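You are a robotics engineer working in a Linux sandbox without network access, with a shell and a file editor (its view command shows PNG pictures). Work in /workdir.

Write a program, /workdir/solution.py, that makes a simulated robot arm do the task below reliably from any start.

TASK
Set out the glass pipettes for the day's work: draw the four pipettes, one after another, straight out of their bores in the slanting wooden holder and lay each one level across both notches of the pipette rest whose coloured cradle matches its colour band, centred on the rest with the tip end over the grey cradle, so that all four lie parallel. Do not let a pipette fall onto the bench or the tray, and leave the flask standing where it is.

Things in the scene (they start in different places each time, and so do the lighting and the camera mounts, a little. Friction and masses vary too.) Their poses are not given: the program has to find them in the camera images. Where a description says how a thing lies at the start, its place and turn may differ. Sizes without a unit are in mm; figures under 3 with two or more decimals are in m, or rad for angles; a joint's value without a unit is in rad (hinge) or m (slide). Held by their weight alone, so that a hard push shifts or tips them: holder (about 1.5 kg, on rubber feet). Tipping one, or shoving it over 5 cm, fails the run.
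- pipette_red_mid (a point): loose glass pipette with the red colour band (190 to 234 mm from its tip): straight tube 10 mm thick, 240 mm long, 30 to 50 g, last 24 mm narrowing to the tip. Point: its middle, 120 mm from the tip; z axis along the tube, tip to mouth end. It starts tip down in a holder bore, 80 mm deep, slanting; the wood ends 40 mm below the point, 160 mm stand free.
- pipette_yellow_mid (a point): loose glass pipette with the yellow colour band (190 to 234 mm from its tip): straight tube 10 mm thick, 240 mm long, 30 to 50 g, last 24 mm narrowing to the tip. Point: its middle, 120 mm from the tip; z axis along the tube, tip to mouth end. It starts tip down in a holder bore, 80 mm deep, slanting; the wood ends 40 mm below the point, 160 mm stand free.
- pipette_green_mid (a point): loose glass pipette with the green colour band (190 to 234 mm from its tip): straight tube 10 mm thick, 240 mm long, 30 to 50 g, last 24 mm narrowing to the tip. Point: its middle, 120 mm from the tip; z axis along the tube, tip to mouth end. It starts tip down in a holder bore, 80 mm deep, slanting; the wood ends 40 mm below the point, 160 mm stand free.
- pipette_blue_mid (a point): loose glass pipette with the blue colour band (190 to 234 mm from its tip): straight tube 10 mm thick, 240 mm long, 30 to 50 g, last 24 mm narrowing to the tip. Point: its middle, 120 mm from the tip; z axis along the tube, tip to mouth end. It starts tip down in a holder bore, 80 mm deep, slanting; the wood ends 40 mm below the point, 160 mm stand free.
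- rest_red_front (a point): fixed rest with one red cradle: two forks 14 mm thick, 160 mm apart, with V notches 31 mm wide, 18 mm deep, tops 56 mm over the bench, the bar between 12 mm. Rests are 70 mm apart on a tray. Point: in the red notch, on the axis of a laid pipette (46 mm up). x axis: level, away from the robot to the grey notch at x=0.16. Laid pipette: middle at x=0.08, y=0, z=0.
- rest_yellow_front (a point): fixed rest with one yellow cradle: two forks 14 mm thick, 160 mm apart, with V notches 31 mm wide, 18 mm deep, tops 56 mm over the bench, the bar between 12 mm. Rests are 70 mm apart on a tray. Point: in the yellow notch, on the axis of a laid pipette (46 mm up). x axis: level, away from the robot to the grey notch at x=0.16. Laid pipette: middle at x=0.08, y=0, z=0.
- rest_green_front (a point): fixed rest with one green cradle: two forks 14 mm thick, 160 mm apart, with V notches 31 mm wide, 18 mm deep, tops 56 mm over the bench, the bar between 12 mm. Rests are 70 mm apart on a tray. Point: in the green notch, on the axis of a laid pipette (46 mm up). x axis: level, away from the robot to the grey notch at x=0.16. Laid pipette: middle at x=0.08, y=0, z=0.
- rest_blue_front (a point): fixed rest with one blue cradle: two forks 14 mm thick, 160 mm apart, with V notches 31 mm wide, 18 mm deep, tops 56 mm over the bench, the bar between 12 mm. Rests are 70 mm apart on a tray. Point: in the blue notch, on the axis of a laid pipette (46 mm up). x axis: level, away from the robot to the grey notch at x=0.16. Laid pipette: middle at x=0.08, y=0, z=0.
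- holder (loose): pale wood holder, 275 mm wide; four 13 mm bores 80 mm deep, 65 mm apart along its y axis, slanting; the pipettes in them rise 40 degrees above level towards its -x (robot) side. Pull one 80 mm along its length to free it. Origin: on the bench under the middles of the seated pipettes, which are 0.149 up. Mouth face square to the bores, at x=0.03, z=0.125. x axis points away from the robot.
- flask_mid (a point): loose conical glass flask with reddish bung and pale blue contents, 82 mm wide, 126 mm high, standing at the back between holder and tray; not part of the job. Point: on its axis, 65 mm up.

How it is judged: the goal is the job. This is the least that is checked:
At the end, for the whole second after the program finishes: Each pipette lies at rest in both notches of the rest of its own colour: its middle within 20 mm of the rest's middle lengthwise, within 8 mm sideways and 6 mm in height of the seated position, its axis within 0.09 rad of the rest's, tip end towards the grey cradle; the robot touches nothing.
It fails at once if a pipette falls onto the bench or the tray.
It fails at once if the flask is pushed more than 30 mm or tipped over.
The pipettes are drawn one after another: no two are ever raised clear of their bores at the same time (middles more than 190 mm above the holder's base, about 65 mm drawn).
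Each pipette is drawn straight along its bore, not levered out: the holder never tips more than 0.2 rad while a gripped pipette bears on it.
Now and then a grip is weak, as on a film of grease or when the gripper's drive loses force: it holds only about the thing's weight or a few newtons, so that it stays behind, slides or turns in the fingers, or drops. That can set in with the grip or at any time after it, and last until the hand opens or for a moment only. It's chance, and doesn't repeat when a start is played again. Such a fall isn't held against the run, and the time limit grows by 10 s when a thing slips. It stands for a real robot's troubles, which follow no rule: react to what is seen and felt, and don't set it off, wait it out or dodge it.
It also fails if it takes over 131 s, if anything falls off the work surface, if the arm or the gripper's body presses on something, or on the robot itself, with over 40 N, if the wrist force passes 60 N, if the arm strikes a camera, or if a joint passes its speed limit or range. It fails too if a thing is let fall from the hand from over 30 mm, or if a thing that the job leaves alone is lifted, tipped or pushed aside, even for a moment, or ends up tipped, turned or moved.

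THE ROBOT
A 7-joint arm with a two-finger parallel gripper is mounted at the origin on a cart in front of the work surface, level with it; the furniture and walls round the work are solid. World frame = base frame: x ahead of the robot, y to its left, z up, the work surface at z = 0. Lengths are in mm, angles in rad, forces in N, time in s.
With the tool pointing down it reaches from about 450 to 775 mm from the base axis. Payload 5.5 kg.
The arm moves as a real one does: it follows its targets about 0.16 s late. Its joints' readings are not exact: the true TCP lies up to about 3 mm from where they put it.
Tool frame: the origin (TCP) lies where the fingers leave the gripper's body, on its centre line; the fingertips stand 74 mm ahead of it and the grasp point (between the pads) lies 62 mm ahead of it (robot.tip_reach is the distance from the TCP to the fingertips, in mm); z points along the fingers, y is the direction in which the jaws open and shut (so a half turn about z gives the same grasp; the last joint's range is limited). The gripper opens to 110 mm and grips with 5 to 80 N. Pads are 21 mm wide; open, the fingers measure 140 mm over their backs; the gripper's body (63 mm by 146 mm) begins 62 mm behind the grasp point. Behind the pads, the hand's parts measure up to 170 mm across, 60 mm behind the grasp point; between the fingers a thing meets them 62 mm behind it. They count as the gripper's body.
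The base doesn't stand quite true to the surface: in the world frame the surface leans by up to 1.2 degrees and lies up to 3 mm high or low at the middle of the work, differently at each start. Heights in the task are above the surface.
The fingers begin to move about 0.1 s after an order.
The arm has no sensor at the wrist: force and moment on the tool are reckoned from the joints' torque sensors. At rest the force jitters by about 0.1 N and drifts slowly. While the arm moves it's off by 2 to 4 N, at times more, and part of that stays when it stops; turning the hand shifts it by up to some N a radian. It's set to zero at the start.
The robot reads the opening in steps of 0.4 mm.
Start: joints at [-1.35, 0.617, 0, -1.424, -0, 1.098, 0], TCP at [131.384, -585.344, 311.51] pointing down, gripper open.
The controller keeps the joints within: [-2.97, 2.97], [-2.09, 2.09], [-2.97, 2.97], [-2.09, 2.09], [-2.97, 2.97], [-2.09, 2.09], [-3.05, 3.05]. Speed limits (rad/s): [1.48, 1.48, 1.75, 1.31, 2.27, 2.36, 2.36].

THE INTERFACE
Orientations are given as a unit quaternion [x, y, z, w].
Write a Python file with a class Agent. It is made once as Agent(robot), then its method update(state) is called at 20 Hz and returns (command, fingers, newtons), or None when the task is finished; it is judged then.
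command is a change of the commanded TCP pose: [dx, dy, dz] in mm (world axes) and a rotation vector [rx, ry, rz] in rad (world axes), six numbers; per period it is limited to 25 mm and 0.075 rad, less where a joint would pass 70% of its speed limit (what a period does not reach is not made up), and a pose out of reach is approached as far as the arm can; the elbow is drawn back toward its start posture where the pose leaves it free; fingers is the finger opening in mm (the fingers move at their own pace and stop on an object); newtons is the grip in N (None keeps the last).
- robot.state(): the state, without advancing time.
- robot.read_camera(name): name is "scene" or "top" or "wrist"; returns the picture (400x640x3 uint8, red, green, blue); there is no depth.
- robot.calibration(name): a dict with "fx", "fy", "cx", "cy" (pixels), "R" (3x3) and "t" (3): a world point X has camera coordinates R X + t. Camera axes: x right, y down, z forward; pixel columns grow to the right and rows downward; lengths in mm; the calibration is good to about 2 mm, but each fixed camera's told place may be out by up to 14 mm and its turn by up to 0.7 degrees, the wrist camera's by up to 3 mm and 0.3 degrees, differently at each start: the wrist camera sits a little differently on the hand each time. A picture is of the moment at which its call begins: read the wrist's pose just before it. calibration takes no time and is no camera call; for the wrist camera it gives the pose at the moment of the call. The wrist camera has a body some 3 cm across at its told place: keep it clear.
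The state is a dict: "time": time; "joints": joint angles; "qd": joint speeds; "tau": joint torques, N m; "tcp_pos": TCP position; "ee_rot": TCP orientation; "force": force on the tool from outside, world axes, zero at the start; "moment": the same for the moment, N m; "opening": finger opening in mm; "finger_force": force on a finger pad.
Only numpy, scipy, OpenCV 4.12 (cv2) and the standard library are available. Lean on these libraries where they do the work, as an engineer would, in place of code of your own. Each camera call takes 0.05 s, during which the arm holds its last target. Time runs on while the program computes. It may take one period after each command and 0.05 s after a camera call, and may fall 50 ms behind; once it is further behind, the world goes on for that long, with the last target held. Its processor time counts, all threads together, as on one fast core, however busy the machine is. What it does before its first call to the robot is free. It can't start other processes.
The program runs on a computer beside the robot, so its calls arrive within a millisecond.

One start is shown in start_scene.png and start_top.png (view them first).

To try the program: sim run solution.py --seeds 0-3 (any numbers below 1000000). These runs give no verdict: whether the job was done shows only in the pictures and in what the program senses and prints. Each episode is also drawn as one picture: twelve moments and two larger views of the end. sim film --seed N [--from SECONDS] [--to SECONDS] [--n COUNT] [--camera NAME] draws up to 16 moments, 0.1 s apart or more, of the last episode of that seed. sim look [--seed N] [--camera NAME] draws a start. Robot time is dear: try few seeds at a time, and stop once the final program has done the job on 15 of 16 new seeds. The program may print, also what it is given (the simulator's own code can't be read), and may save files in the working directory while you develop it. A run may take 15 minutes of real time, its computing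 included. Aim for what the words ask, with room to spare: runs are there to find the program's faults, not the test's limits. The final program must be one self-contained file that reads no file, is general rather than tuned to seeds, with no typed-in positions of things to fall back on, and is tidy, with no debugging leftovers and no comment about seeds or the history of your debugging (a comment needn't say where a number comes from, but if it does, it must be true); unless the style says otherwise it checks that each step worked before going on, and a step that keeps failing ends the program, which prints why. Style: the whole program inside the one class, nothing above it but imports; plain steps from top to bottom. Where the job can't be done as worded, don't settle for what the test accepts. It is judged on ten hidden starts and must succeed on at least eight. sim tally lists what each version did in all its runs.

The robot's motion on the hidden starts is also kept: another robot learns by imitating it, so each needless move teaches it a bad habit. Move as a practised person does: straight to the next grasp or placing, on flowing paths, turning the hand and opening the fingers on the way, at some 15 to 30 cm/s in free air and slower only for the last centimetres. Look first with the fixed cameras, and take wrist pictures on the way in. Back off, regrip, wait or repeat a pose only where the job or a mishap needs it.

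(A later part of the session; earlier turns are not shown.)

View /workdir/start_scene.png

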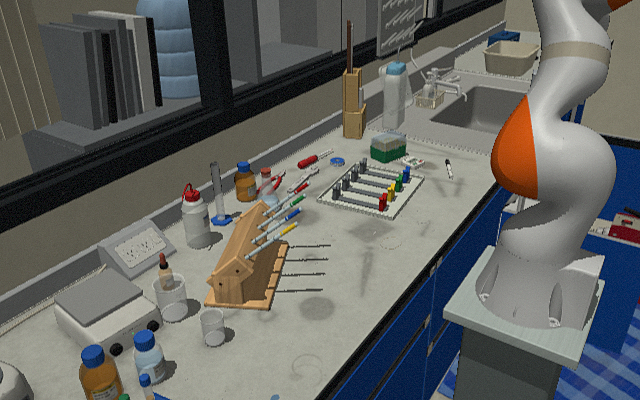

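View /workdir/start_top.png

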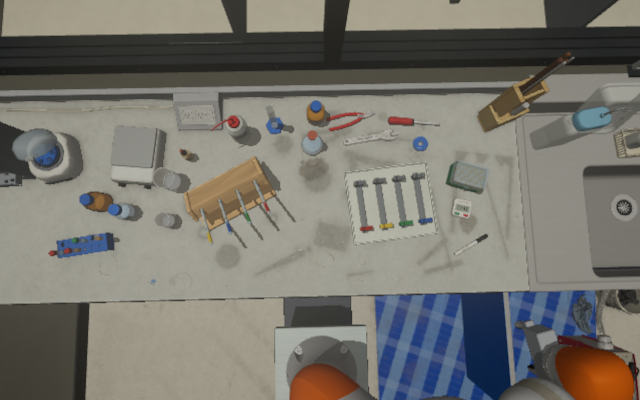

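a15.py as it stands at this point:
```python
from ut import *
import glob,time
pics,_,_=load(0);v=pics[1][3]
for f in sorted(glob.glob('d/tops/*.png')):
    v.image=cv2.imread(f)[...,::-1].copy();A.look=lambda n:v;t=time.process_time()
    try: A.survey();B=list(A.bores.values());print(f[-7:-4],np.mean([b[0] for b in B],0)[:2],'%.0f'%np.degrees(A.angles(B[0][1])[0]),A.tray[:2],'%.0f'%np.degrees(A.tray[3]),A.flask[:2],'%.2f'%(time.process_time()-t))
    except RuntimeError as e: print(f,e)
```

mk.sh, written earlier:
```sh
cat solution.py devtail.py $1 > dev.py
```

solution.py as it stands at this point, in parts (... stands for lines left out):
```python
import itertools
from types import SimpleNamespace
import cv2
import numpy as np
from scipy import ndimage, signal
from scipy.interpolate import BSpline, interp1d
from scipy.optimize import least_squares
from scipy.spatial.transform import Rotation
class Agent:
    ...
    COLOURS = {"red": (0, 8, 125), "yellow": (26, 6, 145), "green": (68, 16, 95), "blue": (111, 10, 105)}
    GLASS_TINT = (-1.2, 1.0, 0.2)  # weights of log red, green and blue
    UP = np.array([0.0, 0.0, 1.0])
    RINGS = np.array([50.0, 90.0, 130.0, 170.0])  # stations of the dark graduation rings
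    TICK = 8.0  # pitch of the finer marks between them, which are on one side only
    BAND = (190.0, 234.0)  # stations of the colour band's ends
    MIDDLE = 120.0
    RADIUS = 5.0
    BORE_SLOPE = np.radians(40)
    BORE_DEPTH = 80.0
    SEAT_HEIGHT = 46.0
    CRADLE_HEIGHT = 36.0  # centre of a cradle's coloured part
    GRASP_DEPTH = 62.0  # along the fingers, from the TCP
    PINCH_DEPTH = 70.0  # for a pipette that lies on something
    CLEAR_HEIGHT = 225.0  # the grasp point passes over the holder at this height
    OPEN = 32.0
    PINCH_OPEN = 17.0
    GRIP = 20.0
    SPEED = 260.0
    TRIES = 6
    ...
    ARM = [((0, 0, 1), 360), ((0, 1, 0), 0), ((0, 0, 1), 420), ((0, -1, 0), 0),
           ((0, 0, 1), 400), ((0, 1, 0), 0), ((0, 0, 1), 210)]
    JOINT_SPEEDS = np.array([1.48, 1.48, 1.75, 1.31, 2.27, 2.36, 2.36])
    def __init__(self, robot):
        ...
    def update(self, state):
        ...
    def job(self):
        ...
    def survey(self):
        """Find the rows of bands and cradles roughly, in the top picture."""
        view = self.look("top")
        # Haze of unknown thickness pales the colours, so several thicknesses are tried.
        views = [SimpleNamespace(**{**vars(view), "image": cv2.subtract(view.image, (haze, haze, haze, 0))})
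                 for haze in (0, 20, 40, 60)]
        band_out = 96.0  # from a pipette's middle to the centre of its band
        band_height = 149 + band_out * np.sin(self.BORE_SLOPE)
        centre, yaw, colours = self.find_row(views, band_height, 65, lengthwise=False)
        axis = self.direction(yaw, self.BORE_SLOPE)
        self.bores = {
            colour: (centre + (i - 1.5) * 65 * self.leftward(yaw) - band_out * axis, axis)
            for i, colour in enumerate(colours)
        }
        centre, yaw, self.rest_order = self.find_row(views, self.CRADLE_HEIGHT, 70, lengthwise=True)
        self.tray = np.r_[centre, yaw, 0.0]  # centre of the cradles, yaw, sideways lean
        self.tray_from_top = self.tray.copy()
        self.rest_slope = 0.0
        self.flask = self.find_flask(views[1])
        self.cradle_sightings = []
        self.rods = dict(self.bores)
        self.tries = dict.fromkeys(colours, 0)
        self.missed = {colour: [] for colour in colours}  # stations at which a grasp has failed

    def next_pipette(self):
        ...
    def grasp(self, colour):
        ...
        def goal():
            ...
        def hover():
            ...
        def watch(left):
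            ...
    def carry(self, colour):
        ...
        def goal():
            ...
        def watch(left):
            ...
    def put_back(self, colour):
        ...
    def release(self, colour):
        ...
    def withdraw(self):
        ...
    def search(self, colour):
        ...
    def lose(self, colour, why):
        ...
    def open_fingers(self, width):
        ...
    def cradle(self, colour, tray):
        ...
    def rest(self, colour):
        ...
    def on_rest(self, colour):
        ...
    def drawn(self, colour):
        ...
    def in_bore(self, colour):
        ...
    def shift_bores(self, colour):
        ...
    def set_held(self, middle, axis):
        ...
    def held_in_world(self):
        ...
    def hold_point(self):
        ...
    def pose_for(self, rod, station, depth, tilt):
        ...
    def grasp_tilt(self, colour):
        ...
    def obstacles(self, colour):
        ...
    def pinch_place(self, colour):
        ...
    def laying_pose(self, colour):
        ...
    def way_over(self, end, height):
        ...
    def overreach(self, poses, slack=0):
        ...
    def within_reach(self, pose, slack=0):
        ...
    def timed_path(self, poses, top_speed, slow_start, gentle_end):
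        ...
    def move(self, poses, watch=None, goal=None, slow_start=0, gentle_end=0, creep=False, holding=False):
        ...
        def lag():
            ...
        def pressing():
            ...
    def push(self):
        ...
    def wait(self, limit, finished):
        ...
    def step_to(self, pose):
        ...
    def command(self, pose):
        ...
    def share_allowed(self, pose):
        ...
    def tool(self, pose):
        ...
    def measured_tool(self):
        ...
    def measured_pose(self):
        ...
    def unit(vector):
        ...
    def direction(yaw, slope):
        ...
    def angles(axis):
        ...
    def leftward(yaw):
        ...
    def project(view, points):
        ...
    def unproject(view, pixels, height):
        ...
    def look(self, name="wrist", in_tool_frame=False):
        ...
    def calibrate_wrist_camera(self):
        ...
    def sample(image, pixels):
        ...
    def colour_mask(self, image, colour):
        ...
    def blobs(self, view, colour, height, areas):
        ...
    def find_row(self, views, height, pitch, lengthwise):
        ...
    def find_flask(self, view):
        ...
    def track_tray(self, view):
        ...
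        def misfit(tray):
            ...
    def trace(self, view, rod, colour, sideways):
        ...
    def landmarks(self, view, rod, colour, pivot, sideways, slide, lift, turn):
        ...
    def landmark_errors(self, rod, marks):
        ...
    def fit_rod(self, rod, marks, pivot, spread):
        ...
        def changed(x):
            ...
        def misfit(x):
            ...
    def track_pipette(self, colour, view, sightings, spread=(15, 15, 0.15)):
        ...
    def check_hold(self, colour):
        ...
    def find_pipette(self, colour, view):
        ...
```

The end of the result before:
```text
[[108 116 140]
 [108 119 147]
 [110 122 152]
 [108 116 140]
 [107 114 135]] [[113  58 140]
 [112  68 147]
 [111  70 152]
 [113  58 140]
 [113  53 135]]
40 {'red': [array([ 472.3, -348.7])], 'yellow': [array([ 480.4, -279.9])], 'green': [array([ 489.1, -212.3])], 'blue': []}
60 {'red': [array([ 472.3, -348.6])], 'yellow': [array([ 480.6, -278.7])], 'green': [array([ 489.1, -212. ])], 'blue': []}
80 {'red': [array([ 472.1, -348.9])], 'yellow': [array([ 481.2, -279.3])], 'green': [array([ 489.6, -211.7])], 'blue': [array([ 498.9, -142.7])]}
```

```bash
cd /workdir && sed -i 's/for haze in (0, 20, 40, 60)/for haze in (0, 20, 40, 60, 80)/' solution.py && grep -n "haze" solution.py; python3 a15.py | grep "not in"; cat mk.sh devtail.py inj.py par.py; sim tally | tail -30
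```

```bash
cd /workdir && sed -n 1,450p solution.py
```

```bash
cd /workdir && sed -n 450,900p solution.py
```

```text
93:        views = [SimpleNamespace(**{**vars(view), "image": cv2.subtract(view.image, (haze, haze, haze, 0))})
94:                 for haze in (0, 20, 40, 60, 80)]
cat solution.py devtail.py $1 > dev.py


import pickle, os, time as _t
_Base = Agent
class Agent(_Base):
    def __init__(s, r):
        super().__init__(r); s.pics=[]; s.log=[]; s.ev=[]; s.slow=0; s.lost=0
        np.set_printoptions(precision=1,suppress=True,linewidth=200)
    def look(s,name='wrist',in_tool_frame=False):
        st=s.robot.state(); v=super().look(name,in_tool_frame)
        s.pics.append(('t' if in_tool_frame else 'w',name,st,v,None,dict(getattr(s,'rods',{})),getattr(s,'held',None))); return v
    def update(s,st):
        t=_t.process_time()
        try: c=super().update(st)
        except Exception:
            import traceback; traceback.print_exc(); print(traceback.format_exc()); c=None
        s.log.append((st,getattr(s,'pose',np.zeros(5)).copy(),_t.process_time()-t,s.fingers))
        if c is None:
            for n in('top','scene','wrist'): s.look(n)
            T=np.array([l[0]['time'] for l in s.log]);print('cam',s.camera_offset,'tray',s.tray[:3],s.tray[3:]*1000,len(s.cradle_sightings),'overruns',(np.diff(T)>.11).sum(),'cpu',np.sort([l[2]*1000 for l in s.log])[-8:])
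            f='d/run_%03d.pkl'%len([f for f in os.listdir('d') if f.startswith('run_')]);print(f)
            for p in s.pics: p[3].image=cv2.imencode('.jpg',p[3].image,[1,97,cv2.IMWRITE_JPEG_SAMPLING_FACTOR,cv2.IMWRITE_JPEG_SAMPLING_FACTOR_444])[1]; p[3].free=cv2.imencode('.png',p[3].free)[1]
            pickle.dump((s.pics,s.log,dict(tray=s.tray,bores=s.bores,order=s.rest_order)),open(f,'wb'))
        return c
    def grasp(s,c):
        r=yield from super().grasp(c)
        if r: print('%.1f grip'%s.state['time'],c,s.rods[c][0],np.degrees(s.angles(s.rods[c][1])),'vs bore',s.rods[c][0]-s.bores[c][0],'hold',np.array(s.hold_point()),'tilt %.2f'%s.pose[4],'dF',s.state['force']-s.log[-6][0]['force'])
        return r
    def check_hold(s,c):
        r=super().check_hold(c)
        if r: print('%.2f moved'%s.state['time'],np.array(s.hold_point()),'%.2f'%np.arcsin(s.held[1][2]),'ff %.1f'%s.state['finger_force'])
        return r
    def release(s,c):
        f=s.state['force'].copy()
        yield from super().release(c)
        if s.rods[c] is not None:
            m,a=s.rest(c);print('%.1f laid'%s.state['time'],c,'err',s.rods[c][0]-m,(s.rods[c][1]-a)*100,'dF',f-s.state['force'])

_Dev = Agent
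class Agent(_Dev):
    """test only: lets go of one pipette at some moment of the carry"""
    t0=None; n=0
    def carry(s,c):
        s.n+=1
        if s.n==1: s.rng=np.random.default_rng(int(s.tray_from_top[0]*1000)+SALT); s.which=s.rng.choice([1,2,3,4],2,replace=False)
        if s.n in s.which: s.t0=s.state['time']+s.rng.uniform(*WHEN); s.dur=s.rng.uniform(*DUR); print('INJECT',c,'at %.2f for %.2f'%(s.t0,s.dur))
        return (yield from super().carry(c))
    def search(s,c):
        yield from super().search(c); print('%.1f found'%s.state['time'],c,s.rods[c][0],np.degrees(s.angles(s.rods[c][1])))
    def update(s,st):
        r=super().update(st)
        if r and s.t0 and s.t0<st['time']<s.t0+s.dur and r[1]==0: r=(r[0],GAP,r[2])
        return r
SALT=0;WHEN=(1.0,3.0);DUR=(.4,.5);GAP=14
version 1, probe.py: 1 runs, on seeds 0; peak wrist force 0 N, highest fall 0 mm, largest shift of a thing to be left alone 0 mm
version 2, probe.py: 7 runs, on seeds 1-7; peak wrist force 0 N, highest fall 0 mm, largest shift of a thing to be left alone 0 mm
version 3, ex1.py: 1 runs, on seeds 0; peak wrist force 23 N, highest fall 31 mm, largest shift of a thing to be left alone 142 mm
version 4, dev.py: 1 runs, on seeds 0; peak wrist force 8 N, highest fall 0 mm, largest shift of a thing to be left alone 0 mm
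version 5, dev.py: 4 runs, on seeds 1-4; peak wrist force 30 N, highest fall 1 mm, largest shift of a thing to be left alone 0 mm
version 6, dev.py: 4 runs, on seeds 2,5-7; peak wrist force 30 N, highest fall 2 mm, largest shift of a thing to be left alone 0 mm
version 7, dev.py: 4 runs, on seeds 6,8-10; peak wrist force 60 N, highest fall 174 mm, largest shift of a thing to be left alone 0 mm
version 8, dev.py: 4 runs, on seeds 8-11; peak wrist force 64 N, highest fall 129 mm, largest shift of a thing to be left alone 0 mm
version 9, dev.py: 1 runs, on seeds 11; peak wrist force 5 N, highest fall 1 mm, largest shift of a thing to be left alone 0 mm
version 10, dev.py: 4 runs, on seeds 9-12; peak wrist force 24 N, highest fall 157 mm, largest shift of a thing to be left alone 0 mm
version 11, dev.py: 3 runs, on seeds 10,13-14; peak wrist force 95 N, highest fall 171 mm, largest shift of a thing to be left alone 0 mm
version 12, dev.py: 2 runs, on seeds 15-16; peak wrist force 39 N, highest fall 1204 mm, largest shift of a thing to be left alone 0 mm
The program as it stands hasn't run.
```

```text
import itertools
from types import SimpleNamespace

import cv2
import numpy as np
from scipy import ndimage, signal
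from scipy.interpolate import BSpline, interp1d
from scipy.optimize import least_squares
from scipy.spatial.transform import Rotation


class Agent:
    """Draws four pipettes from their holder and lays each on the rest of its colour.

    A pose is (x, y, z, yaw, tilt) of the grasp point; a positive tilt points the fingers
    back at the robot. A rod is a pipette's (middle, unit axis from tip to mouth end).
    A station is a place on a pipette, in mm from its tip.
    """

    # Hue, its tolerance and the least saturation, on OpenCV's scales.
    COLOURS = {"red": (0, 8, 125), "yellow": (26, 6, 145), "green": (68, 16, 95), "blue": (111, 10, 105)}
    GLASS_TINT = (-1.2, 1.0, 0.2)  # weights of log red, green and blue
    UP = np.array([0.0, 0.0, 1.0])
    RINGS = np.array([50.0, 90.0, 130.0, 170.0])  # stations of the dark graduation rings
    TICK = 8.0  # pitch of the finer marks between them, which are on one side only
    BAND = (190.0, 234.0)  # stations of the colour band's ends
    MIDDLE = 120.0
    RADIUS = 5.0
    BORE_SLOPE = np.radians(40)
    BORE_DEPTH = 80.0
    SEAT_HEIGHT = 46.0
    CRADLE_HEIGHT = 36.0  # centre of a cradle's coloured part
    GRASP_DEPTH = 62.0  # along the fingers, from the TCP
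    PINCH_DEPTH = 70.0  # for a pipette that lies on something
    CLEAR_HEIGHT = 225.0  # the grasp point passes over the holder at this height
    OPEN = 32.0
    PINCH_OPEN = 17.0
    GRIP = 20.0
    SPEED = 260.0
    TRIES = 6
    # Each joint's axis, and the length of the link after it.
    ARM = [((0, 0, 1), 360), ((0, 1, 0), 0), ((0, 0, 1), 420), ((0, -1, 0), 0),
           ((0, 0, 1), 400), ((0, 1, 0), 0), ((0, 0, 1), 210)]
    JOINT_SPEEDS = np.array([1.48, 1.48, 1.75, 1.31, 2.27, 2.36, 2.36])

    def __init__(self, robot):
        self.robot = robot
        self.fingers, self.grip = self.OPEN, self.GRIP
        self.camera_offset = np.zeros(3)
        self.idle_force = np.zeros(3)
        self.held = None
        self.laid = []
        self.disturbed = False  # whether a falling pipette may have knocked the others
        self.steps = self.job()

    def update(self, state):
        self.state = state
        self.idle_force += np.clip(0.08 * (state["force"] - self.idle_force), -0.3, 0.3)
        try:
            return next(self.steps), self.fingers, self.grip
        except StopIteration:
            return None
        except RuntimeError as reason:
            print(f"Stopped: {reason}")
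            return None

    # ------------------------------------------------------------------ the job

    def job(self):
        self.calibrate_wrist_camera()
        self.survey()
        self.pose = self.measured_pose()
        while len(self.laid) < len(self.bores):
            for colour in self.bores:
                if self.rods[colour] is None:
                    yield from self.search(colour)
            colour = self.next_pipette()
            self.tries[colour] += 1
            if self.tries[colour] > self.TRIES:
                raise RuntimeError(f"the {colour} pipette is not laid after {self.TRIES} tries")
            if self.on_rest(colour):
                self.laid.append(colour)
            elif (yield from self.grasp(colour)) and (yield from self.carry(colour)):
                yield from self.release(colour)
            if len(self.laid) == len(self.bores):
                yield from self.withdraw()
        print("All four pipettes are laid.")

    def survey(self):
        """Find the rows of bands and cradles roughly, in the top picture."""
        view = self.look("top")
        # Haze of unknown thickness pales the colours, so several thicknesses are tried.
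        views = [SimpleNamespace(**{**vars(view), "image": cv2.subtract(view.image, (haze, haze, haze, 0))})
                 for haze in (0, 20, 40, 60, 80)]
        band_out = 96.0  # from a pipette's middle to the centre of its band
        band_height = 149 + band_out * np.sin(self.BORE_SLOPE)
        centre, yaw, colours = self.find_row(views, band_height, 65, lengthwise=False)
        axis = self.direction(yaw, self.BORE_SLOPE)
        self.bores = {
            colour: (centre + (i - 1.5) * 65 * self.leftward(yaw) - band_out * axis, axis)
            for i, colour in enumerate(colours)
        }
        centre, yaw, self.rest_order = self.find_row(views, self.CRADLE_HEIGHT, 70, lengthwise=True)
        self.tray = np.r_[centre, yaw, 0.0]  # centre of the cradles, yaw, sideways lean
        self.tray_from_top = self.tray.copy()
        self.rest_slope = 0.0
        self.flask = self.find_flask(views[1])
        self.cradle_sightings = []
        self.rods = dict(self.bores)
        self.tries = dict.fromkeys(colours, 0)
        self.missed = {colour: [] for colour in colours}  # stations at which a grasp has failed

    def next_pipette(self):
        """A stray that can be reached, else the bore nearest the tray, so none is carried over another."""
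        waiting = [colour for colour in self.bores if colour not in self.laid]
        return min(waiting, key=lambda colour: 1 if self.in_bore(colour) else 2 * (self.pinch_place(colour)[1] > 3))

    def grasp(self, colour):
        """Go to a pipette, measuring it on the way in, and close the fingers on it."""
        seated, first = self.in_bore(colour), not self.cradle_sightings
        station, depth = (self.MIDDLE, self.GRASP_DEPTH) if seated else (self.pinch_place(colour)[0], self.PINCH_DEPTH)
        tilt = self.grasp_tilt(colour)
        sightings = []

        def goal():
            return self.pose_for(self.rods[colour], station, depth, tilt)

        def hover():
            # A stray may lie on something hard, so the fingertips feel their way down from here.
            pose = goal()
            if not seated:
                pose[2] = max(pose[2] + 4, self.tray[2] - 3)
            return pose

        def watch(left):
            if first and self.pose[1] < self.tray[1] + 130:
                self.track_tray(self.look())
            elif 0 < left < 260:
                self.track_pipette(colour, self.look(), sightings)

        self.fingers = self.OPEN if seated else self.PINCH_OPEN
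        end = goal()
        if first:
            via = [np.r_[self.tray[:2] + [20, -120], 260, self.tray[3] - 0.2, 0.1],
                   np.r_[self.tray[:2] + [0, 90], 260, self.tray[3], 0.1]]
        else:
            via = self.way_over(end, self.CLEAR_HEIGHT)
        if via and seated:
            via += [np.r_[(end[:3] + 40 * self.direction(end[3], 0))[:2], via[-1][2], end[3], tilt / 2],
                    end + [0, 0, 40, 0, 0]]
        elif via:
            via += [np.r_[end[:2], via[-1][2], end[3:]], end + [0, 0, 70, 0, 0]]
        outcome = yield from self.move(via + [hover()], watch, hover, gentle_end=0 if seated else 20)
        if outcome == "shortfall" or not (seated or outcome):
            outcome = yield from self.move([goal()], creep=True)
        if len(self.cradle_sightings) < 6:
            raise RuntimeError("the wrist camera has not seen the cradles")
        if via and len(sightings) < 2:
            return self.lose(colour, "is not where it was thought to be")
        if outcome and np.linalg.norm((self.pose - goal())[:3]) > 5:
            self.missed[colour].append(station)
            return self.lose(colour, "could not be reached")
        if self.held is None:
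            self.shift_bores(colour)

        self.fingers, self.grip = 0.0, self.GRIP
        yield from self.wait(0.8, lambda: self.state["finger_force"] > 0.7 * self.GRIP)
        if not 7 < self.state["opening"] < 14:
            self.missed[colour].append(station)
            yield from self.open_fingers(self.PINCH_OPEN)
            return self.lose(colour, "is not between the fingers")
        position, rotation = self.measured_tool()
        middle, axis = self.rods[colour]
        self.set_held(rotation.T @ (middle - position), rotation.T @ axis)
        self.check_hold(colour)
        return True

    def carry(self, colour):
        """Draw the pipette if it is in its bore, take it across and lower it into its notches."""
        def goal():
            return self.laying_pose(colour)

        def watch(left):
            if left < 20:
                return None
            moved = self.check_hold(colour)
            self.rods[colour] = self.held_in_world()
            if moved or self.state["finger_force"] < self.GRIP / 2:
                self.grip = 2 * self.GRIP
                if self.in_bore(colour) or abs((goal() - end) * [0.01, 0.01, 0.02, 1, 1]).max() > 0.12:
                    return "slip"
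            return None

        gentle_end = 0 if self.in_bore(colour) else 20
        for _ in range(2 * self.TRIES):
            self.rods[colour] = self.held_in_world()
            end = goal()
            draw = self.BORE_DEPTH - self.drawn(colour)
            if draw > -15:
                along = np.r_[self.bores[colour][1], 0, 0]
                free = self.pose + draw * along
                lifted = free + 0.25 * (end - free)
                lifted[2] = free[2] + 75
                via = [free + (20 - draw / 2) * along, free + 55 * along, lifted]
            else:
                middle, axis = self.rods[colour]
                hang = self.pose[2] - middle[2] + self.MIDDLE * abs(axis[2])
                via, draw = self.way_over(end, self.CLEAR_HEIGHT - 25 + hang), 20
            if via:
                via.append(np.r_[end[:2], min(via[-1][2], 190), end[3:]])
            via.append(end + [0, 0, 45 if via else 10, 0, 0])
            outcome = yield from self.move(via + [end], watch, goal, draw, gentle_end, holding=True)
            if outcome == "drop":
                return self.lose(colour, "has left the fingers")
            short = (self.pose - goal())[:3]
            if outcome is None or outcome == "bump" and np.linalg.norm(short[:2]) < 5 and short[2] < 18:
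                return True

            print(f"The {colour} pipette: {outcome} on the way.")
            self.check_hold(colour)
            self.rods[colour] = self.held_in_world()
            if self.in_bore(colour):
                if (yield from self.put_back(colour)):
                    return False
            elif outcome == "bump":
                yield from self.move([self.pose + [0, 0, 30, 0, 0]])
            gentle_end = 20
        raise RuntimeError(f"the {colour} pipette cannot be carried to its rest")

    def put_back(self, colour):
        """Slide a badly held pipette home in its bore. True if it could be let go there for a new grip."""
        seat, bore = self.bores[colour]
        back = self.drawn(colour) - 3
        if back > 0:
            yield from self.move([self.pose - back * np.r_[bore, 0, 0]], gentle_end=5)
            self.check_hold(colour)
        out = (self.held_in_world()[0] - seat) @ bore
        if out > self.BORE_DEPTH / 2:
            return False
        self.rods[colour] = (seat + out * bore, bore)
        yield from self.open_fingers(self.OPEN)
        return True

    def release(self, colour):
        """Let go, and see that the pipette lies properly on its rest."""
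        middle, axis = self.rest(colour)
        self.rods[colour] = (middle + (self.held_in_world()[0] - middle) @ axis * axis, axis)
        yield from self.open_fingers(self.OPEN)
        if not self.track_pipette(colour, self.look(), [], spread=(5, 5, 0.04)):
            self.lose(colour, "is not seen on its rest")
        elif self.on_rest(colour):
            self.laid.append(colour)
            error = self.rods[colour][0] - middle
            self.tray[:3] += (0.5 if self.laid[1:] else 0.9) * (error - error @ axis * axis)
        elif abs(self.rods[colour][0][2] - middle[2]) > 8:
            self.lose(colour, "is not in its notches")
        else:
            print(f"The {colour} pipette lies badly and is taken again.")

    def withdraw(self):
        """Lift the hand away; after a mishap, see that no laid pipette has been knocked."""
        if not self.disturbed:
            yield from self.move([self.pose + [0, 0, 90, 0, 0]])
            return
        self.disturbed = False
        centre = np.mean([self.rest(colour)[0] for colour in self.laid], axis=0)
        yield from self.move([self.pose + [0, 0, 90, 0, 0],
                              self.within_reach(np.r_[centre[:2] - [25, 0], 160, self.tray[3], -0.1])])
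        view = self.look()
        for colour in list(self.laid):
            self.rods[colour] = self.rest(colour)
            if not (self.track_pipette(colour, view, [], spread=(5, 2, 0.02)) and self.on_rest(colour)):
                self.laid.remove(colour)
                self.lose(colour, "is no longer on its rest")

    def search(self, colour):
        """Look for a lost pipette from above: first where it was lost, then round the bench."""
        holder = np.mean([middle for middle, _ in self.bores.values()], axis=0)
        spots = [self.pose[:2], self.rest(colour)[0][:2], holder[:2]]
        height = self.CLEAR_HEIGHT + 10
        for shift, spot in itertools.product(([-70, 0], [-110, -80], [80, 60]), spots):
            spot = spot + shift
            spot *= np.clip(np.linalg.norm(spot), 410, 690) / np.linalg.norm(spot)
            rise = [np.r_[self.pose[:2], height, self.pose[3:]]] * 2 if self.pose[2] < height - 30 else []
            yield from self.move(rise + [self.within_reach(np.r_[spot, height, self.tray[3], 0])])
            view = self.look()
            self.rods[colour] = self.find_pipette(colour, view)
            if self.rods[colour] is not None:
                return
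        raise RuntimeError(f"the {colour} pipette is nowhere to be seen")

    def lose(self, colour, why):
        print(f"The {colour} pipette {why}.")
        self.rods[colour] = None
        self.disturbed = True
        return False

    def open_fingers(self, width):
        self.fingers = width
        yield from self.wait(1.5, lambda: self.state["opening"] > width - 5)
        if self.state["opening"] < width - 5:
            raise RuntimeError("the fingers do not open")

    # ------------------------------------------------------------------ where things are

    def cradle(self, colour, tray):
        offset = (self.rest_order.index(colour) - 1.5) * 70
        return tray[:3] + offset * (self.leftward(tray[3]) + tray[4] * self.UP)

    def rest(self, colour):
        """The rod of a pipette laid on this colour's rest."""
        axis = self.direction(self.tray[3], self.rest_slope)
        notch = self.cradle(colour, self.tray) + (self.SEAT_HEIGHT - self.CRADLE_HEIGHT) * self.UP
        return notch - 80 * axis, axis

    def on_rest(self, colour):
        (middle, axis), (seat, level) = self.rods[colour], self.rest(colour)
        error = middle - seat
        return (abs(error @ level) < 10 and abs(error @ self.leftward(self.tray[3])) < 6
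                and abs(error[2]) < (6 if self.laid else 12) and np.linalg.norm(axis - level) < 0.07)

    def drawn(self, colour):
        """How far the pipette is out along its bore; infinite if it is not in line with it."""
        (middle, axis), (seat, bore) = self.rods[colour], self.bores[colour]
        out = (middle - seat) @ bore
        in_line = np.linalg.norm(middle - seat - out * bore) < 25 and np.linalg.norm(axis - bore) < 0.25
        return out if in_line else np.inf

    def in_bore(self, colour):
        return self.drawn(colour) < self.BORE_DEPTH - 12

    def shift_bores(self, colour):
        """Move the whole holder to where one of its pipettes has been measured."""
        middle, axis = self.rods[colour]
        left, order = self.leftward(self.angles(axis)[0]), list(self.bores)
        for other in order:
            offset = 65 * (order.index(other) - order.index(colour))
            self.bores[other] = (middle + offset * (left + self.tray[4] * self.UP), axis)
        self.rods.update(self.bores)
        self.rest_slope = self.angles(axis)[1] - self.BORE_SLOPE  # the bench leans under both

    def set_held(self, middle, axis):
        """Note the held pipette's rod in the tool frame; the pads keep it in their middle plane."""
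        self.held = (middle * [1, 0, 1], self.unit(axis * [1, 0, 1]))

    def held_in_world(self):
        position, rotation = self.measured_tool()
        return position + rotation @ self.held[0], rotation @ self.held[1]

    def hold_point(self):
        """Station and finger depth at which the held pipette crosses the pads' centre line."""
        middle, axis = self.held
        along = -middle[0] / axis[0]
        return self.MIDDLE + along, middle[2] + along * axis[2]

    # ------------------------------------------------------------------ planning

    def pose_for(self, rod, station, depth, tilt):
        """The pose that has this station of the rod at this depth between the fingers."""
        point = rod[0] + (station - self.MIDDLE) * rod[1]
        bearing = np.arctan2(point[1], point[0])
        turn = (self.angles(rod[1])[0] - bearing + np.pi) % (2 * np.pi) - np.pi
        pose = np.r_[point, bearing + np.clip(turn, -2.9, 2.9), tilt]
        pose[:3] += (self.GRASP_DEPTH - depth) * self.tool(pose)[1].apply(self.UP)
        return pose

    def grasp_tilt(self, colour):
        """Share the pipette's slope between grasping and laying, so that both are easily reached."""
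        rod = self.rods[colour]
        slope = self.angles(rod[1])[1]
        tilts = slope / 2 + np.linspace(-0.35, 0.3, 14)
        costs = [abs(tilt - slope / 2)
                 + self.overreach(self.pose_for(rod, self.MIDDLE, self.GRASP_DEPTH, tilt))
                 + self.overreach(self.pose_for(self.rest(colour), self.MIDDLE, self.GRASP_DEPTH, tilt - slope))
                 for tilt in tilts]
        return tilts[np.argmin(costs)]

    def obstacles(self, colour):
        """What stands in the way of a stray pipette, as boxes: (origin, yaw, x range, half width, top)."""
        holder = np.mean([middle for middle, _ in self.bores.values()], axis=0) - 149 * self.UP
        yaw = self.angles(self.bores[colour][1])[0]
        boxes = [(holder, yaw, span, 142, top) for span, top in (((0, 85), 165), ((85, 140), 135), ((-30, 0), 16))]
        if self.flask is not None:
            foot = np.r_[self.flask[:2] + self.tray[:2] - self.tray_from_top[:2], 0]
            boxes += [(foot, 0, (-size, size), size, top) for size, top in ((48, 60), (32, 135))]
        floors = {other: self.rest(other)[0] - self.SEAT_HEIGHT * self.UP for other in self.bores}
        tray = np.mean(list(floors.values()), axis=0)
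        boxes += [(tray, self.tray[3] + turn, (edge - 5, edge + 3), half_width, 12) for turn, edge, half_width in
                  ((0, 127, 148), (np.pi / 2, 148, 127), (np.pi, 127, 148), (-np.pi / 2, 148, 127))]
        for other, floor in floors.items():
            boxes += [(floor, self.tray[3], *box)
                      for box in (((-90, -70), 23, 58), ((70, 90), 23, 58), ((-95, 95), 11, 12))]
            if other in self.laid:
                boxes.append((floor, self.tray[3], (-123, 123), 7, 54))
            elif other != colour and self.in_bore(other):
                boxes.append((self.rods[other][0] - 149 * self.UP, yaw, (-100, 30), 9, 235))
        return boxes

    def pinch_place(self, colour):
        """The station nearest a stray's middle where the hand fits, and by how much it is blocked there."""
        finger = self.PINCH_OPEN / 2 + 14
        underside = np.array(
            [(x, y, 74) for x in (-12, 0, 12) for y in np.linspace(-finger, finger, 10)]
            + [(x, y, 0) for x in (-35, 0, 35) for y in np.linspace(-88, 88, 13)]
            + [(x, y, -45) for x in (-100, -80, -60) for y in (-28, -8, 12)])
        tilt, boxes = self.grasp_tilt(colour), self.obstacles(colour)
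        options = []
        for station in np.arange(35.0, 226, 5):
            position, rotation = self.tool(self.pose_for(self.rods[colour], station, self.PINCH_DEPTH, tilt))
            points = position + rotation.apply(underside)
            blocked = 0.0
            for origin, yaw, (near, far), half_width, top in boxes:
                x, y, z = ((points - origin) @ np.c_[-self.direction(yaw, 0), self.leftward(yaw), self.UP]).T
                blocked = max(blocked, np.min([x - near, far - x, half_width - abs(y), top - z], axis=0).max())
            tried = sum(abs(station - missed) < 25 for missed in self.missed[colour])
            options.append((60 * min(blocked, 1) + 20 * blocked + abs(station - self.MIDDLE) + 150 * tried, station, blocked))
        return min(options)[1:]

    def laying_pose(self, colour):
        """Where the held pipette is level just over its seat, with the fingers clear of the forks."""
        station, depth = self.hold_point()
        off = abs(station - self.MIDDLE)
        station = self.MIDDLE + np.sign(station - self.MIDDLE) * (min(off, 55) if off < 80 else max(off, 104))
        tilt = np.clip(self.rest_slope + np.arcsin(self.held[1][2]), -0.65, 0.45)
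        tilt = self.within_reach(self.pose_for(self.rest(colour), station, depth, tilt), slack=10)[4]
        return self.pose_for(self.rest(colour), station, depth, tilt) + [0, 0, 2, 0, 0]

    def way_over(self, end, height):
        """Via poses that rise clear of everything and set off towards `end`; none if it is close."""
        step = end - self.pose
        if np.linalg.norm(step[:2]) < 60 and abs(step[3]) < 0.15 and abs(
                step[:3] @ self.leftward(end[3])) < 8:
            return []
        if max(self.pose[1], end[1]) < self.tray[1] + 125 and abs(step[3]) < 0.4:
            height -= 100  # only the rests are in the way
        via = [self.pose + 0.3 * step]
        via[0][2] = max(height, self.pose[2])
        if self.pose[2] < height - 40:
            via.insert(0, self.pose + [0, 0, 0.6 * (height - self.pose[2]), 0, 0])
        return via

    def overreach(self, poses, slack=0):
        """A cost that grows as the wrist comes too near the shoulder or too far from it."""
        yaw, tilt = poses[..., 3], poses[..., 4]
        back = np.stack([np.cos(yaw) * np.sin(tilt), np.sin(yaw) * np.sin(tilt), np.cos(tilt)], -1)
        span = np.linalg.norm(poses[..., :3] + 272 * back - 360 * self.UP, axis=-1)
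        return np.maximum(0, np.maximum(435 - slack - span, span - 770 - slack)) / 20

    def within_reach(self, pose, slack=0):
        """The pose, tilted as little as brings it comfortably within the arm's reach."""
```

```text
        """The pose, tilted as little as brings it comfortably within the arm's reach."""
        options = pose + np.outer(np.linspace(-0.6, 0.6, 61), [0, 0, 0, 0, 1])
        return options[np.argmin(self.overreach(options, slack) + abs(options[:, 4] - pose[4]))]

    def timed_path(self, poses, top_speed, slow_start, gentle_end):
        """A smooth curve through the control poses: its samples, their times, the lengths left."""
        poses = [self.pose] + poses
        poses[2:-2] = [self.within_reach(pose, slack=-15) for pose in poses[2:-2]]
        degree = min(2, len(poses) - 1)
        knots = np.r_[[0] * degree, np.linspace(0, 1, len(poses) - degree + 1), [1] * degree]
        path = BSpline(knots, np.array(poses), degree)(np.linspace(0, 1, 400))
        steps = np.diff(path, axis=0)
        lengths = np.hypot(np.linalg.norm(steps[:, :3], axis=1), 200 * np.linalg.norm(steps[:, 3:], axis=1)) + 1e-6
        done = np.cumsum(lengths) - lengths / 2
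        left = lengths.sum() - done
        speeds = np.min([np.full_like(done, top_speed), 15 + np.sqrt(900 * done), 24 + 3.2 * np.maximum(0, left - gentle_end),
                         np.sqrt(130 ** 2 + 900 * np.maximum(0, done - slow_start))], axis=0)
        return path, np.r_[0, np.cumsum(lengths / speeds)], np.r_[left, 0]

    # ------------------------------------------------------------------ motion

    def move(self, poses, watch=None, goal=None, slow_start=0, gentle_end=0, creep=False, holding=False):
        """Follow a curve to the last pose. Returns None, or what cut the move short.

        watch(length left) may take a picture and may return a reason to stop; goal() is the
        latest estimate of the last pose, which the curve is eased towards.
        """
        path, times, left = self.timed_path(poses, 8 if creep else self.SPEED, slow_start, gentle_end)
        on_path = interp1d(times, path, axis=0, bounds_error=False, fill_value=(path[0], path[-1]))
        clock, backlog, correction, outcome = 0.0, 0.0, np.zeros(5), None
        least_push = self.push()  # a push that is easing off is no new contact
        trail = [self.pose]
        for tick in itertools.count(1):
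            if watch and tick % 5 == 0:
                before = self.robot.state()["time"]
                outcome = watch(np.interp(clock, times, left))
                backlog += min(self.robot.state()["time"] - before, 0.05)
            if holding and self.state["opening"] < 6:
                outcome = "drop"
            least_push = min(least_push, self.push())
            if self.push() > least_push + (6 if creep else 10):
                outcome = "bump"
            error = goal() - path[-1] - correction if goal else np.zeros(5)
            if outcome or clock >= times[-1] and abs(error * [1, 1, 1, 100, 100]).max() < 0.3:
                break
            # The time a picture took is made up over the next periods.
            catch_up = min(backlog, 0.017)
            easing = np.clip(0.3 * error, [-4, -4, -4, -0.015, -0.015], [4, 4, 4, 0.015, 0.015])
            share = self.share_allowed(on_path(clock + 0.05 + catch_up) + correction + easing)
            clock, backlog = clock + share * (0.05 + catch_up), backlog - catch_up
            correction += share * easing
            trail.append(self.pose)
            yield self.command(on_path(clock) + correction)

        def lag():
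            return np.linalg.norm((self.measured_pose() - self.pose)[:3])

        def pressing():
            return self.push() > least_push + 6

        if outcome != "bump":
            yield from self.wait(0.5, lambda: lag() < (0.3 if creep else 1.5) or pressing())
            if pressing():
                outcome = outcome or "bump"
            elif lag() > 1.5:
                self.pose, outcome = self.measured_pose(), outcome or "shortfall"
        if outcome == "bump":
            # Take back, at once, the part of the path that the arm could not follow.
            gaps = np.linalg.norm((np.array(trail) - self.measured_pose())[:, :3], axis=1)
            retreat = trail[max(np.flatnonzero(gaps[:gaps.argmin()] > 1), default=0)]
            while not np.allclose(self.pose, retreat):
                yield self.command(self.pose + self.share_allowed(retreat) * (retreat - self.pose))
            yield from self.wait(0.5, lambda: lag() < 0.4)
        return "drop" if holding and self.state["opening"] < 6 else outcome

    def push(self):
        """The force of contact: the reading less its slowly wandering error."""
        return np.linalg.norm(self.state["force"] - self.idle_force)

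    def wait(self, limit, finished):
        deadline = self.state["time"] + limit
        while not finished() and self.state["time"] < deadline:
            yield np.zeros(6)

    def step_to(self, pose):
        (old_position, old_rotation), (position, rotation) = self.tool(self.pose), self.tool(pose)
        return np.r_[position - old_position, (rotation * old_rotation.inv()).as_rotvec()]

    def command(self, pose):
        step, self.pose = self.step_to(pose), pose
        return step

    def share_allowed(self, pose):
        """How much of the step to this pose fits in one period without the controller cutting it short."""
        joints = self.state["joints"] + 0.16 * self.state["qd"]
        point, frame, columns = np.zeros(3), np.eye(3), []
        for angle, (axis, link) in zip(joints, self.ARM):
            columns.append((point, frame @ axis))
            frame = frame @ cv2.Rodrigues(angle * np.array(axis, float))[0]
            point = point + link * frame[:, 2]
        origins, axes = np.array(columns).transpose(1, 0, 2)
        jacobian = np.c_[np.cross(axes, point - origins), axes].T
        step = self.step_to(pose)
        load = max(*abs(np.linalg.pinv(jacobian) @ step) / (0.55 * 0.05 * self.JOINT_SPEEDS),
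                   np.linalg.norm(step[:3]) / 22, np.linalg.norm(step[3:]) / 0.065)
        return 1 / max(load, 1)

    def tool(self, pose):
        rotation = Rotation.from_euler("ZY", [pose[3], np.pi + pose[4]])
        return pose[:3] - self.GRASP_DEPTH * rotation.apply(self.UP), rotation

    def measured_tool(self):
        state = self.robot.state()
        return state["tcp_pos"], Rotation.from_quat(state["ee_rot"]).as_matrix()

    def measured_pose(self):
        position, rotation = self.measured_tool()
        point = position + self.GRASP_DEPTH * rotation[:, 2]
        yaw, tilt = self.angles(rotation[:, 0])
        bearing = np.arctan2(point[1], point[0])
        return np.r_[point, bearing + (yaw - bearing + np.pi) % (2 * np.pi) - np.pi, tilt]

    # ------------------------------------------------------------------ geometry

    @staticmethod
    def unit(vector):
        return vector / np.linalg.norm(vector, axis=-1, keepdims=True)

    @staticmethod
    def direction(yaw, slope):
        return np.array([-np.cos(yaw) * np.cos(slope), -np.sin(yaw) * np.cos(slope), np.sin(slope)])

    @staticmethod
    def angles(axis):
        return np.arctan2(-axis[1], -axis[0]), np.arcsin(axis[2])

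    @staticmethod
    def leftward(yaw):
        return np.array([-np.sin(yaw), np.cos(yaw), 0.0])

    @staticmethod
    def project(view, points):
        local = (points - view.origin) @ view.rotation.T
        return local[..., :2] / np.maximum(local[..., 2:], 1) * view.focal + view.centre

    @staticmethod
    def unproject(view, pixels, height):
        rays = np.c_[(pixels - view.centre) / view.focal, np.ones(len(pixels))] @ view.rotation
        return view.origin + rays * (height - view.origin[2]) / rays[:, 2:]

    # ------------------------------------------------------------------ pictures

    def look(self, name="wrist", in_tool_frame=False):
        """Take a picture. `free` marks what the hand does not cover; `blur` is its error in pixels."""
        opening = self.robot.state()["opening"]
        position, rotation = self.measured_tool()
        lens = self.robot.calibration(name)
        image = self.robot.read_camera(name)
        view = SimpleNamespace(
            image=image, rotation=lens["R"], origin=-lens["R"].T @ lens["t"],
            focal=np.array([lens["fx"], lens["fy"]]), centre=np.array([lens["cx"], lens["cy"]]),
            free=np.ones(image.shape[:2], np.uint8), blur=0.5)
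        if name != "wrist":
            return view
        # Glare lays a grey veil over the picture; the black pads show how thick it is.
        pad_row = int(self.project(view, position + self.GRASP_DEPTH * rotation[:, 2])[1])
        veil = 1.2 * cv2.blur(image[pad_row - 30:pad_row + 30].min(2), (3, 3)).min()
        view.image = cv2.subtract(image, (veil, veil, veil, 0))
        view.rotation = view.rotation @ rotation
        view.origin = rotation.T @ (view.origin - position) + self.camera_offset
        view.free[int(self.project(view, np.array([-32.0, 0, -12]))[1]) - 5:] = 0
        if in_tool_frame:
            return view
        for side in (-1, 1):
            corners = [(x, side * (opening / 2 + y), z) for x in (-12, 12)
                       for y, z in ((-1, 75), (14, 75), (-1, 0), (25, 0))]
            outline = cv2.convexHull(self.project(view, np.array(corners)).astype(np.int32))
            cv2.fillConvexPoly(view.free, outline, 0)
        view.rotation, view.origin = view.rotation @ rotation.T, position + rotation @ view.origin
        view.blur += 0.06 * np.linalg.norm(self.tool(self.pose)[0] - position)  # the lag grows with speed
        return view

    def calibrate_wrist_camera(self):
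        """Find the camera's true place on the hand from the outlines of the black finger pads."""
        half = self.state["opening"] / 2
        view = self.look(in_tool_frame=True)
        brightness = np.log(cv2.GaussianBlur(view.image.mean(2), (0, 0), 0.7) + 40)
        points, normals = [], []
        for side in (-1, 1):
            corners = np.array(list(itertools.product((-10.5, 10.5), (side * half, side * (half + 2)), (48, 74))))
            pixels = self.project(view, corners)
            hull = cv2.convexHull(pixels.astype(np.float32), returnPoints=False)[:, 0]
            for a, b in zip(hull, np.roll(hull, -1)):
                edge = pixels[b] - pixels[a]
                count = int(np.linalg.norm(edge) / 4)
                points += [corners[a] + (i + 0.5) / count * (corners[b] - corners[a]) for i in range(count)]
                normals += [1.2 * self.unit(np.array([edge[1], -edge[0]]))] * count
        grid = np.array(list(itertools.product(np.linspace(-1, 1, 9), repeat=3)))
        for size in (5, 1.2, 0.3):
            offsets = self.camera_offset + size * grid
            pixels = self.project(view, np.array(points) - offsets[:, None])
            contrast = self.sample(brightness, pixels + normals) - self.sample(brightness, pixels - normals)
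            self.camera_offset = offsets[contrast.mean(1).argmax()]

    @staticmethod
    def sample(image, pixels):
        return cv2.remap(image, pixels.astype(np.float32), None, cv2.INTER_LINEAR)

    def colour_mask(self, image, colour):
        hue, saturation, value = cv2.split(cv2.cvtColor(image, cv2.COLOR_RGB2HSV))
        centre, width, least = self.COLOURS[colour]
        near = abs((hue.astype(np.int16) - centre + 90) % 180 - 90) <= width
        return near & (saturation > least) & (value > 20)

    def blobs(self, view, colour, height, areas):
        """Patches of a colour, taken to lie at a height: (centre, long axis, pixel, whether whole)."""
        mask = self.colour_mask(view.image, colour).astype(np.uint8)
        count, labels, boxes, centres = cv2.connectedComponentsWithStats(mask)
        hidden = cv2.dilate(1 - view.free, np.ones((3, 3)), borderValue=1)
        for label in 1 + np.flatnonzero((boxes[1:, 4] >= 8) & (boxes[1:, 4] < 6000)):
            x, y, width, tall, area = boxes[label]
            rows, columns = np.nonzero(labels[y:y + tall, x:x + width] == label)
            points = self.unproject(view, np.c_[columns + x, rows + y], height)
            centre = points.mean(0)
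            scale = view.rotation[2] @ (centre - view.origin) / view.focal[0]
            if areas[0] < area * scale ** 2 < areas[1] and 200 < centre[0] < 900 and abs(centre[1]) < 650:
                long_axis = np.linalg.eigh(np.cov(points.T))[1][:, 2]
                yield centre, long_axis, centres[label], not hidden[rows + y, columns + x].any()

    def find_row(self, views, height, pitch, lengthwise):
        """Four evenly spaced patches, one of each colour: centre, yaw, colours from right to left."""
        best_error, best = 15.0, None
        places = np.arange(4) - 1.5
        choices = ([[patch for patch in self.blobs(view, colour, height, (70, 1200)) if patch[0][0] < 700]
                    for colour in self.COLOURS] for view in views)
        for patches in itertools.chain.from_iterable(itertools.product(*choice) for choice in choices):
            points = np.array([patch[0] for patch in patches])
            order = np.argsort(points[:, 1])
            left = self.unit(places @ points[order])
            error = abs(points[order] - points.mean(0) - np.outer(places * pitch, left)).max()
            if error < best_error and (np.mean([abs(patch[1] @ left) for patch in patches]) > 0.7) == lengthwise:
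                best_error = error
                best = points.mean(0), np.arctan2(-left[0], left[1]), [list(self.COLOURS)[i] for i in order]
        if best is None:
            raise RuntimeError(f"the four {'cradles' if lengthwise else 'bands'} are not in the top picture")
        return best

    def find_flask(self, view):
        """Where the flask stands: the red patch at the height of its bung with most blue below it."""
        blueness = cv2.blur(view.image[..., 2].astype(np.float32) - view.image[..., 0], (5, 5))
        circle = 26 * np.array([self.leftward(turn) for turn in np.arange(12) * np.pi / 6])
        bungs = [centre for centre, *_ in self.blobs(view, "red", 125, (200, 1500))]
        return max(bungs, default=None, key=lambda bung: np.median(
            self.sample(blueness, self.project(view, bung - 95 * self.UP + circle)[None])))

    def track_tray(self, view):
        """Refit the tray to the cradles seen so far; the top camera's error is the holder's too."""
        for colour in self.rest_order:
            expected = self.cradle(colour, self.tray)
            self.cradle_sightings += [
                (view, colour, pixel)
                for centre, _, pixel, whole in self.blobs(view, colour, expected[2], (400, 3000))
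                if whole and np.linalg.norm(centre - expected) < 38]

        def misfit(tray):
            errors = [self.project(seen, self.cradle(colour, tray)) - pixel
                      for seen, colour, pixel in self.cradle_sightings]
            return np.r_[np.ravel(errors), (tray - self.tray_from_top) / [15, 15, 6, 0.02, 0.015]]

        tray = least_squares(misfit, self.tray, loss="soft_l1", x_scale=[1, 1, 1, 0.01, 0.01], max_nfev=6).x
        self.bores = {colour: (middle + tray[:3] - self.tray[:3], axis)
                      for colour, (middle, axis) in self.bores.items()}
        self.rods.update(self.bores)
        self.tray = tray

    def trace(self, view, rod, colour, sideways):
        """Follow a pipette that lies near `rod`: what is seen along its centre line, per half mm."""
        middle, axis = rod
        side = self.unit(np.cross(axis, view.origin - middle))
        along = np.arange(-180, 180, 0.5)
        across = np.arange(-sideways - 10, sideways + 10.1, 0.5)
        points = middle + along[:, None, None] * axis + across[:, None] * side
        pixels = self.project(view, points)
        strip, visible = self.sample(view.image, pixels), self.sample(view.free, pixels) > 0
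        band = self.colour_mask(strip, colour)
        # The glass is more blue-green than what lies on either side of it; wood is far redder and hides it.
        tint = np.log(strip + np.float32(10)) @ np.float32(self.GLASS_TINT)
        visible &= (tint > -0.27) | cv2.dilate(band.astype(np.uint8), np.ones((5, 1))).astype(bool)
        tint = cv2.blur(np.where(band, np.float32(0.15), np.clip(tint, -0.15, 0.15)), (1, 9))
        flank = cv2.blur(tint, (7, 1))
        left, right = np.roll(flank, 13, axis=1), np.roll(flank, -13, axis=1)
        glass = np.clip(cv2.blur(tint, (19, 1)) - (left + right) / 2 - abs(left - right) / 4, 0, 0.15)
        # Being round, it also darkens towards both of its edges.
        grey = strip.mean(2, dtype=np.float32) + 10
        shade = cv2.blur(np.log(grey), (3, 9))
        rims = np.maximum(np.roll(shade, 9, axis=1), np.roll(shade, -9, axis=1))
        glass = (glass + 0.5 * np.clip(cv2.dilate(shade, np.ones((1, 7))) - rims - 0.02, 0, 0.2)) * visible

        # A ring is a dark line right across the tube; the finer marks cross only part of it.
        lanes = cv2.blur(grey, (3, 1))
        darkness = 1 - lanes / cv2.morphologyEx(lanes, cv2.MORPH_CLOSE, np.ones((11, 1)))
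        ring = cv2.erode(cv2.dilate(darkness, np.ones((5, 1))), np.ones((1, 13))) * visible

        # The straight line that gathers the most of all this, in 10 mm stretches.
        coarse = (glass.reshape(36, 20, -1).mean(1)
                  + 2 * np.clip(ring.reshape(36, 20, -1).max(1) - 0.03, 0, 0.1))[6:-6]
        columns = np.arange(20, len(across) - 20)
        ends = np.stack(np.meshgrid(columns, columns), -1).reshape(-1, 2)
        share = np.linspace(0, 1, len(coarse))
        scores = self.sample(coarse, np.stack(np.broadcast_arrays(
            ends[:, :1] + share * (ends[:, 1:] - ends[:, :1]), np.arange(len(coarse))), -1)).sum(1)
        start, end = ends[scores.argmax()]
        line = np.clip(start + (end - start) * (along + 115) / 230, 0, len(across) - 1)
        on_line = np.arange(len(along)), np.rint(line).astype(int)

        seen = ndimage.minimum_filter1d(visible[on_line], 11)
        coloured, ring = band[on_line], ring[on_line]
        plain = seen & ~ndimage.maximum_filter1d(coloured, 13)
        profile = ndimage.gaussian_filter1d(darkness[on_line], 1) * plain
        peaks = signal.find_peaks(profile, 0.04, distance=10)[0]
        peaks = peaks[ring[peaks] > 0.055]
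        before, at, after = profile[peaks - 1], profile[peaks], profile[peaks + 1]
        along[peaks] += 0.25 * (after - before) / (2 * at - before - after + 1e-6)
        runs = np.flatnonzero(np.diff(ndimage.binary_closing(ndimage.binary_opening(coloured, [1] * 3), [1] * 17)))
        return SimpleNamespace(
            along=along, seen=seen, coloured=coloured, glass=np.clip(glass[on_line] / 0.08, 0, 1),
            pixels=self.project(view, middle + along[:, None] * axis + np.interp(
                line, np.arange(len(across)), across)[:, None] * side),
            rings=peaks, strength=np.minimum(ring[peaks] / 0.12, 1),
            edges=[(i, 0 if coloured[i + 2] else 1) for i in runs if seen[i]])

    def landmarks(self, view, rod, colour, pivot, sideways, slide, lift, turn):
        """Name the rings and band ends in a picture: [(view, station, pixel)] and a score.

        The pipette may differ from `rod` by the given amounts: sideways, along itself, towards
        the camera, and turned towards the camera about the station `pivot`.
        """
        line = self.trace(view, rod, colour, sideways)
        index = np.array(list(line.rings) + [i for i, _ in line.edges], int)
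        names = np.array([self.RINGS] * len(line.rings) + [[self.BAND[end]] * 4 for _, end in line.edges])
        if len(index) < 2:
            return [], 0.0
        weights = np.r_[line.strength, np.ones(len(line.edges))]
        probes = np.flatnonzero(line.seen)[::16]

        # Cast the line's points from the camera onto each candidate pipette, in the plane of sight.
        camera = view.origin - rod[0] - (pivot - self.MIDDLE) * rod[1]
        camera_x = camera @ rod[1]
        camera_y = np.linalg.norm(camera - camera_x * rod[1])
        lifts, turns = (grid.reshape(-1, 1) for grid in np.meshgrid(
            np.linspace(-lift, lift, 2 * int(np.ceil(20 * lift / camera_y)) + 1),
            np.linspace(-turn, turn, 2 * int(np.ceil(turn / 0.07)) + 1)))
        ray_x = line.along[np.r_[index, probes]] + self.MIDDLE - pivot - camera_x
        sin, cos = np.sin(turns), np.cos(turns)
        reach = (self.RADIUS + (lifts - camera_y) * cos + camera_x * sin) / np.minimum(
            -ray_x * sin - camera_y * cos, -1)
        stations = pivot + (camera_x + reach * ray_x) * cos + (camera_y * (1 - reach) - lifts) * sin

        # Slide each candidate so that one mark takes one name, and score the rest of the picture.
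        slides = (names - stations[:, :len(index), None]).reshape(len(stations), -1)
        candidate, choice = np.nonzero(abs(slides) < slide)
        if not len(candidate):
            return [], 0.0
        slides = slides[candidate, choice]
        marks, spots = np.split(stations[candidate] + slides[:, None], [len(index)], axis=1)
        gaps = abs(marks[..., None] - names)
        score = (weights * np.exp(-(gaps.min(2) / 2.5) ** 2)).sum(1)
        lines = marks[:, :len(line.rings)]
        graduated = (lines > 45) & (lines < 175)
        off_grid = (lines - self.RINGS[0] + self.TICK / 2) % self.TICK - self.TICK / 2
        score += 0.2 * (graduated * (2 * np.exp(-(off_grid / 1.5) ** 2) - 1)) @ line.strength
        score -= 0.5 * ((lines > 20) & (lines < 185) & ~graduated) @ line.strength
        score += 0.2 * ((spots > 15) & (spots < 188)) @ (line.glass[probes] - 0.5)
        score += 0.2 * ((spots > 200) & (spots < 232)) @ (2.0 * line.coloured[probes] - 1)
        score -= 0.2 * ((spots > 0) & (spots < 185)) @ line.coloured[probes]
        score -= abs(slides) / 90 + 0.25 * (abs(lifts[candidate, 0]) / lift + abs(turns[candidate, 0]) / turn)
        best = score.argmax()
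        found = {names[i, gaps[best, i].argmin()]: line.pixels[index[i]]
                 for i in np.argsort(weights) if gaps[best, i].min() < 3}
        return [(view, station, pixel) for station, pixel in found.items()], score[best]

    def landmark_errors(self, rod, marks):
        """Pixel errors of landmarks, which lie on the side of the tube that faces the camera."""
        origins = np.array([view.origin for view, _, _ in marks])
        points = rod[0] + np.outer([station - self.MIDDLE for _, station, _ in marks], rod[1])
        facing = origins - points
        points += self.RADIUS * self.unit(facing - np.outer(facing @ rod[1], rod[1]))
        local = np.einsum("nij,nj->ni", [view.rotation for view, _, _ in marks], points - origins)
        lens = marks[0][0]
        return local[:, :2] / local[:, 2:] * lens.focal + lens.centre - [pixel for _, _, pixel in marks]

    def fit_rod(self, rod, marks, pivot, spread):
        """Fit a rod to landmarks. spread: expected change along, sideways, up, in yaw, in slope."""
        side = self.unit(np.cross(self.UP, rod[1]))
        frame = np.array([rod[1], side, np.cross(rod[1], side)])
        point = rod[0] + (pivot - self.MIDDLE) * rod[1]
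        blurs = np.array([[view.blur] for view, _, _ in marks])

        def changed(x):
            change = x * spread
            axis = self.unit(np.r_[np.cos(change[4]), change[3], np.sin(change[4])] @ frame)
            return point + change[:3] @ frame - (pivot - self.MIDDLE) * axis, axis

        def misfit(x):
            errors = (self.landmark_errors(changed(x), marks) / blurs).ravel()
            return np.r_[errors / (1 + (errors / 3) ** 2) ** 0.25, x]

        return changed(least_squares(misfit, np.zeros(5), method="lm", max_nfev=90, xtol=1e-4, ftol=1e-4).x)

    def track_pipette(self, colour, view, sightings, spread=(15, 15, 0.15)):
        """Add a picture to the sightings of a pipette at rest, and refit it to the latest of them."""
        rod = self.rods[colour]
        seated = self.in_bore(colour)
        marks, score = self.landmarks(view, rod, colour, self.MIDDLE, 15, 20, *((20, 0.05) if seated else (35, 0.3)))
        if len(marks) < 2 or score < 1.5:
            return False
        sightings.append(marks)
        slide, lift, turn = spread
        if seated:
            rod, turn = (rod[0], self.bores[colour][1]), 0.01
        self.rods[colour] = self.fit_rod(
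            rod, sum(sightings[-5:], []), self.MIDDLE, np.array([slide, slide, lift, 2 * turn, turn]))
        return True

    def check_hold(self, colour):
        """Measure how the pipette sits in the fingers. True if it has moved there."""
        view = self.look(in_tool_frame=True)
        station, depth = self.hold_point()
        before = self.held[1]
        marks, _ = self.landmarks(view, self.held, colour, station, 4, 10, 4, 0.07)
        if len(marks) >= 2 and np.sort(abs(self.landmark_errors(self.held, marks)[:, 1]))[1] < 3:
            return False
        marks, score = self.landmarks(view, self.held, colour, station, 5, 110, 12, 0.9)
        if len(marks) < 2 or score < 1.5:
            return False
        self.set_held(*self.fit_rod(self.held, marks, station, np.array([40, 2, 3, 0.04, 0.1])))
        shift = np.subtract(self.hold_point(), (station, depth))
        return np.linalg.norm(shift) > 3 or np.linalg.norm(self.held[1] - before) > 0.1

    def find_pipette(self, colour, view):
        """The best pipette that any patch of its colour can be the band of, or None."""
        band_centre = 216.0
        guesses = [self.bores[colour], self.rest(colour)]
        logs = np.log(cv2.GaussianBlur(view.image, (0, 0), 1) + np.float32(10))
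        stripes = sum(np.minimum(cv2.morphologyEx(logs @ np.float32(mix), cv2.MORPH_TOPHAT, np.ones((13, 13))), 0.1)
                      for mix in (self.GLASS_TINT, (0.1, 0.1, 0.1)))
        for _, _, pixel, _ in self.blobs(view, colour, 25.0, (40, 3000)):
            # The tube runs from the band along one of the clearest stripes that leave it.
            rays = cv2.warpPolar(stripes, (130, 180), tuple(pixel), 130, cv2.WARP_FILL_OUTLIERS)[:, 20:].mean(1)
            peaks = np.flatnonzero(rays == ndimage.maximum_filter1d(rays, 9, mode="wrap"))
            for bearing, height in itertools.product(peaks[np.argsort(-rays[peaks])[:2]] * np.pi / 90, (25.0, 120.0)):
```

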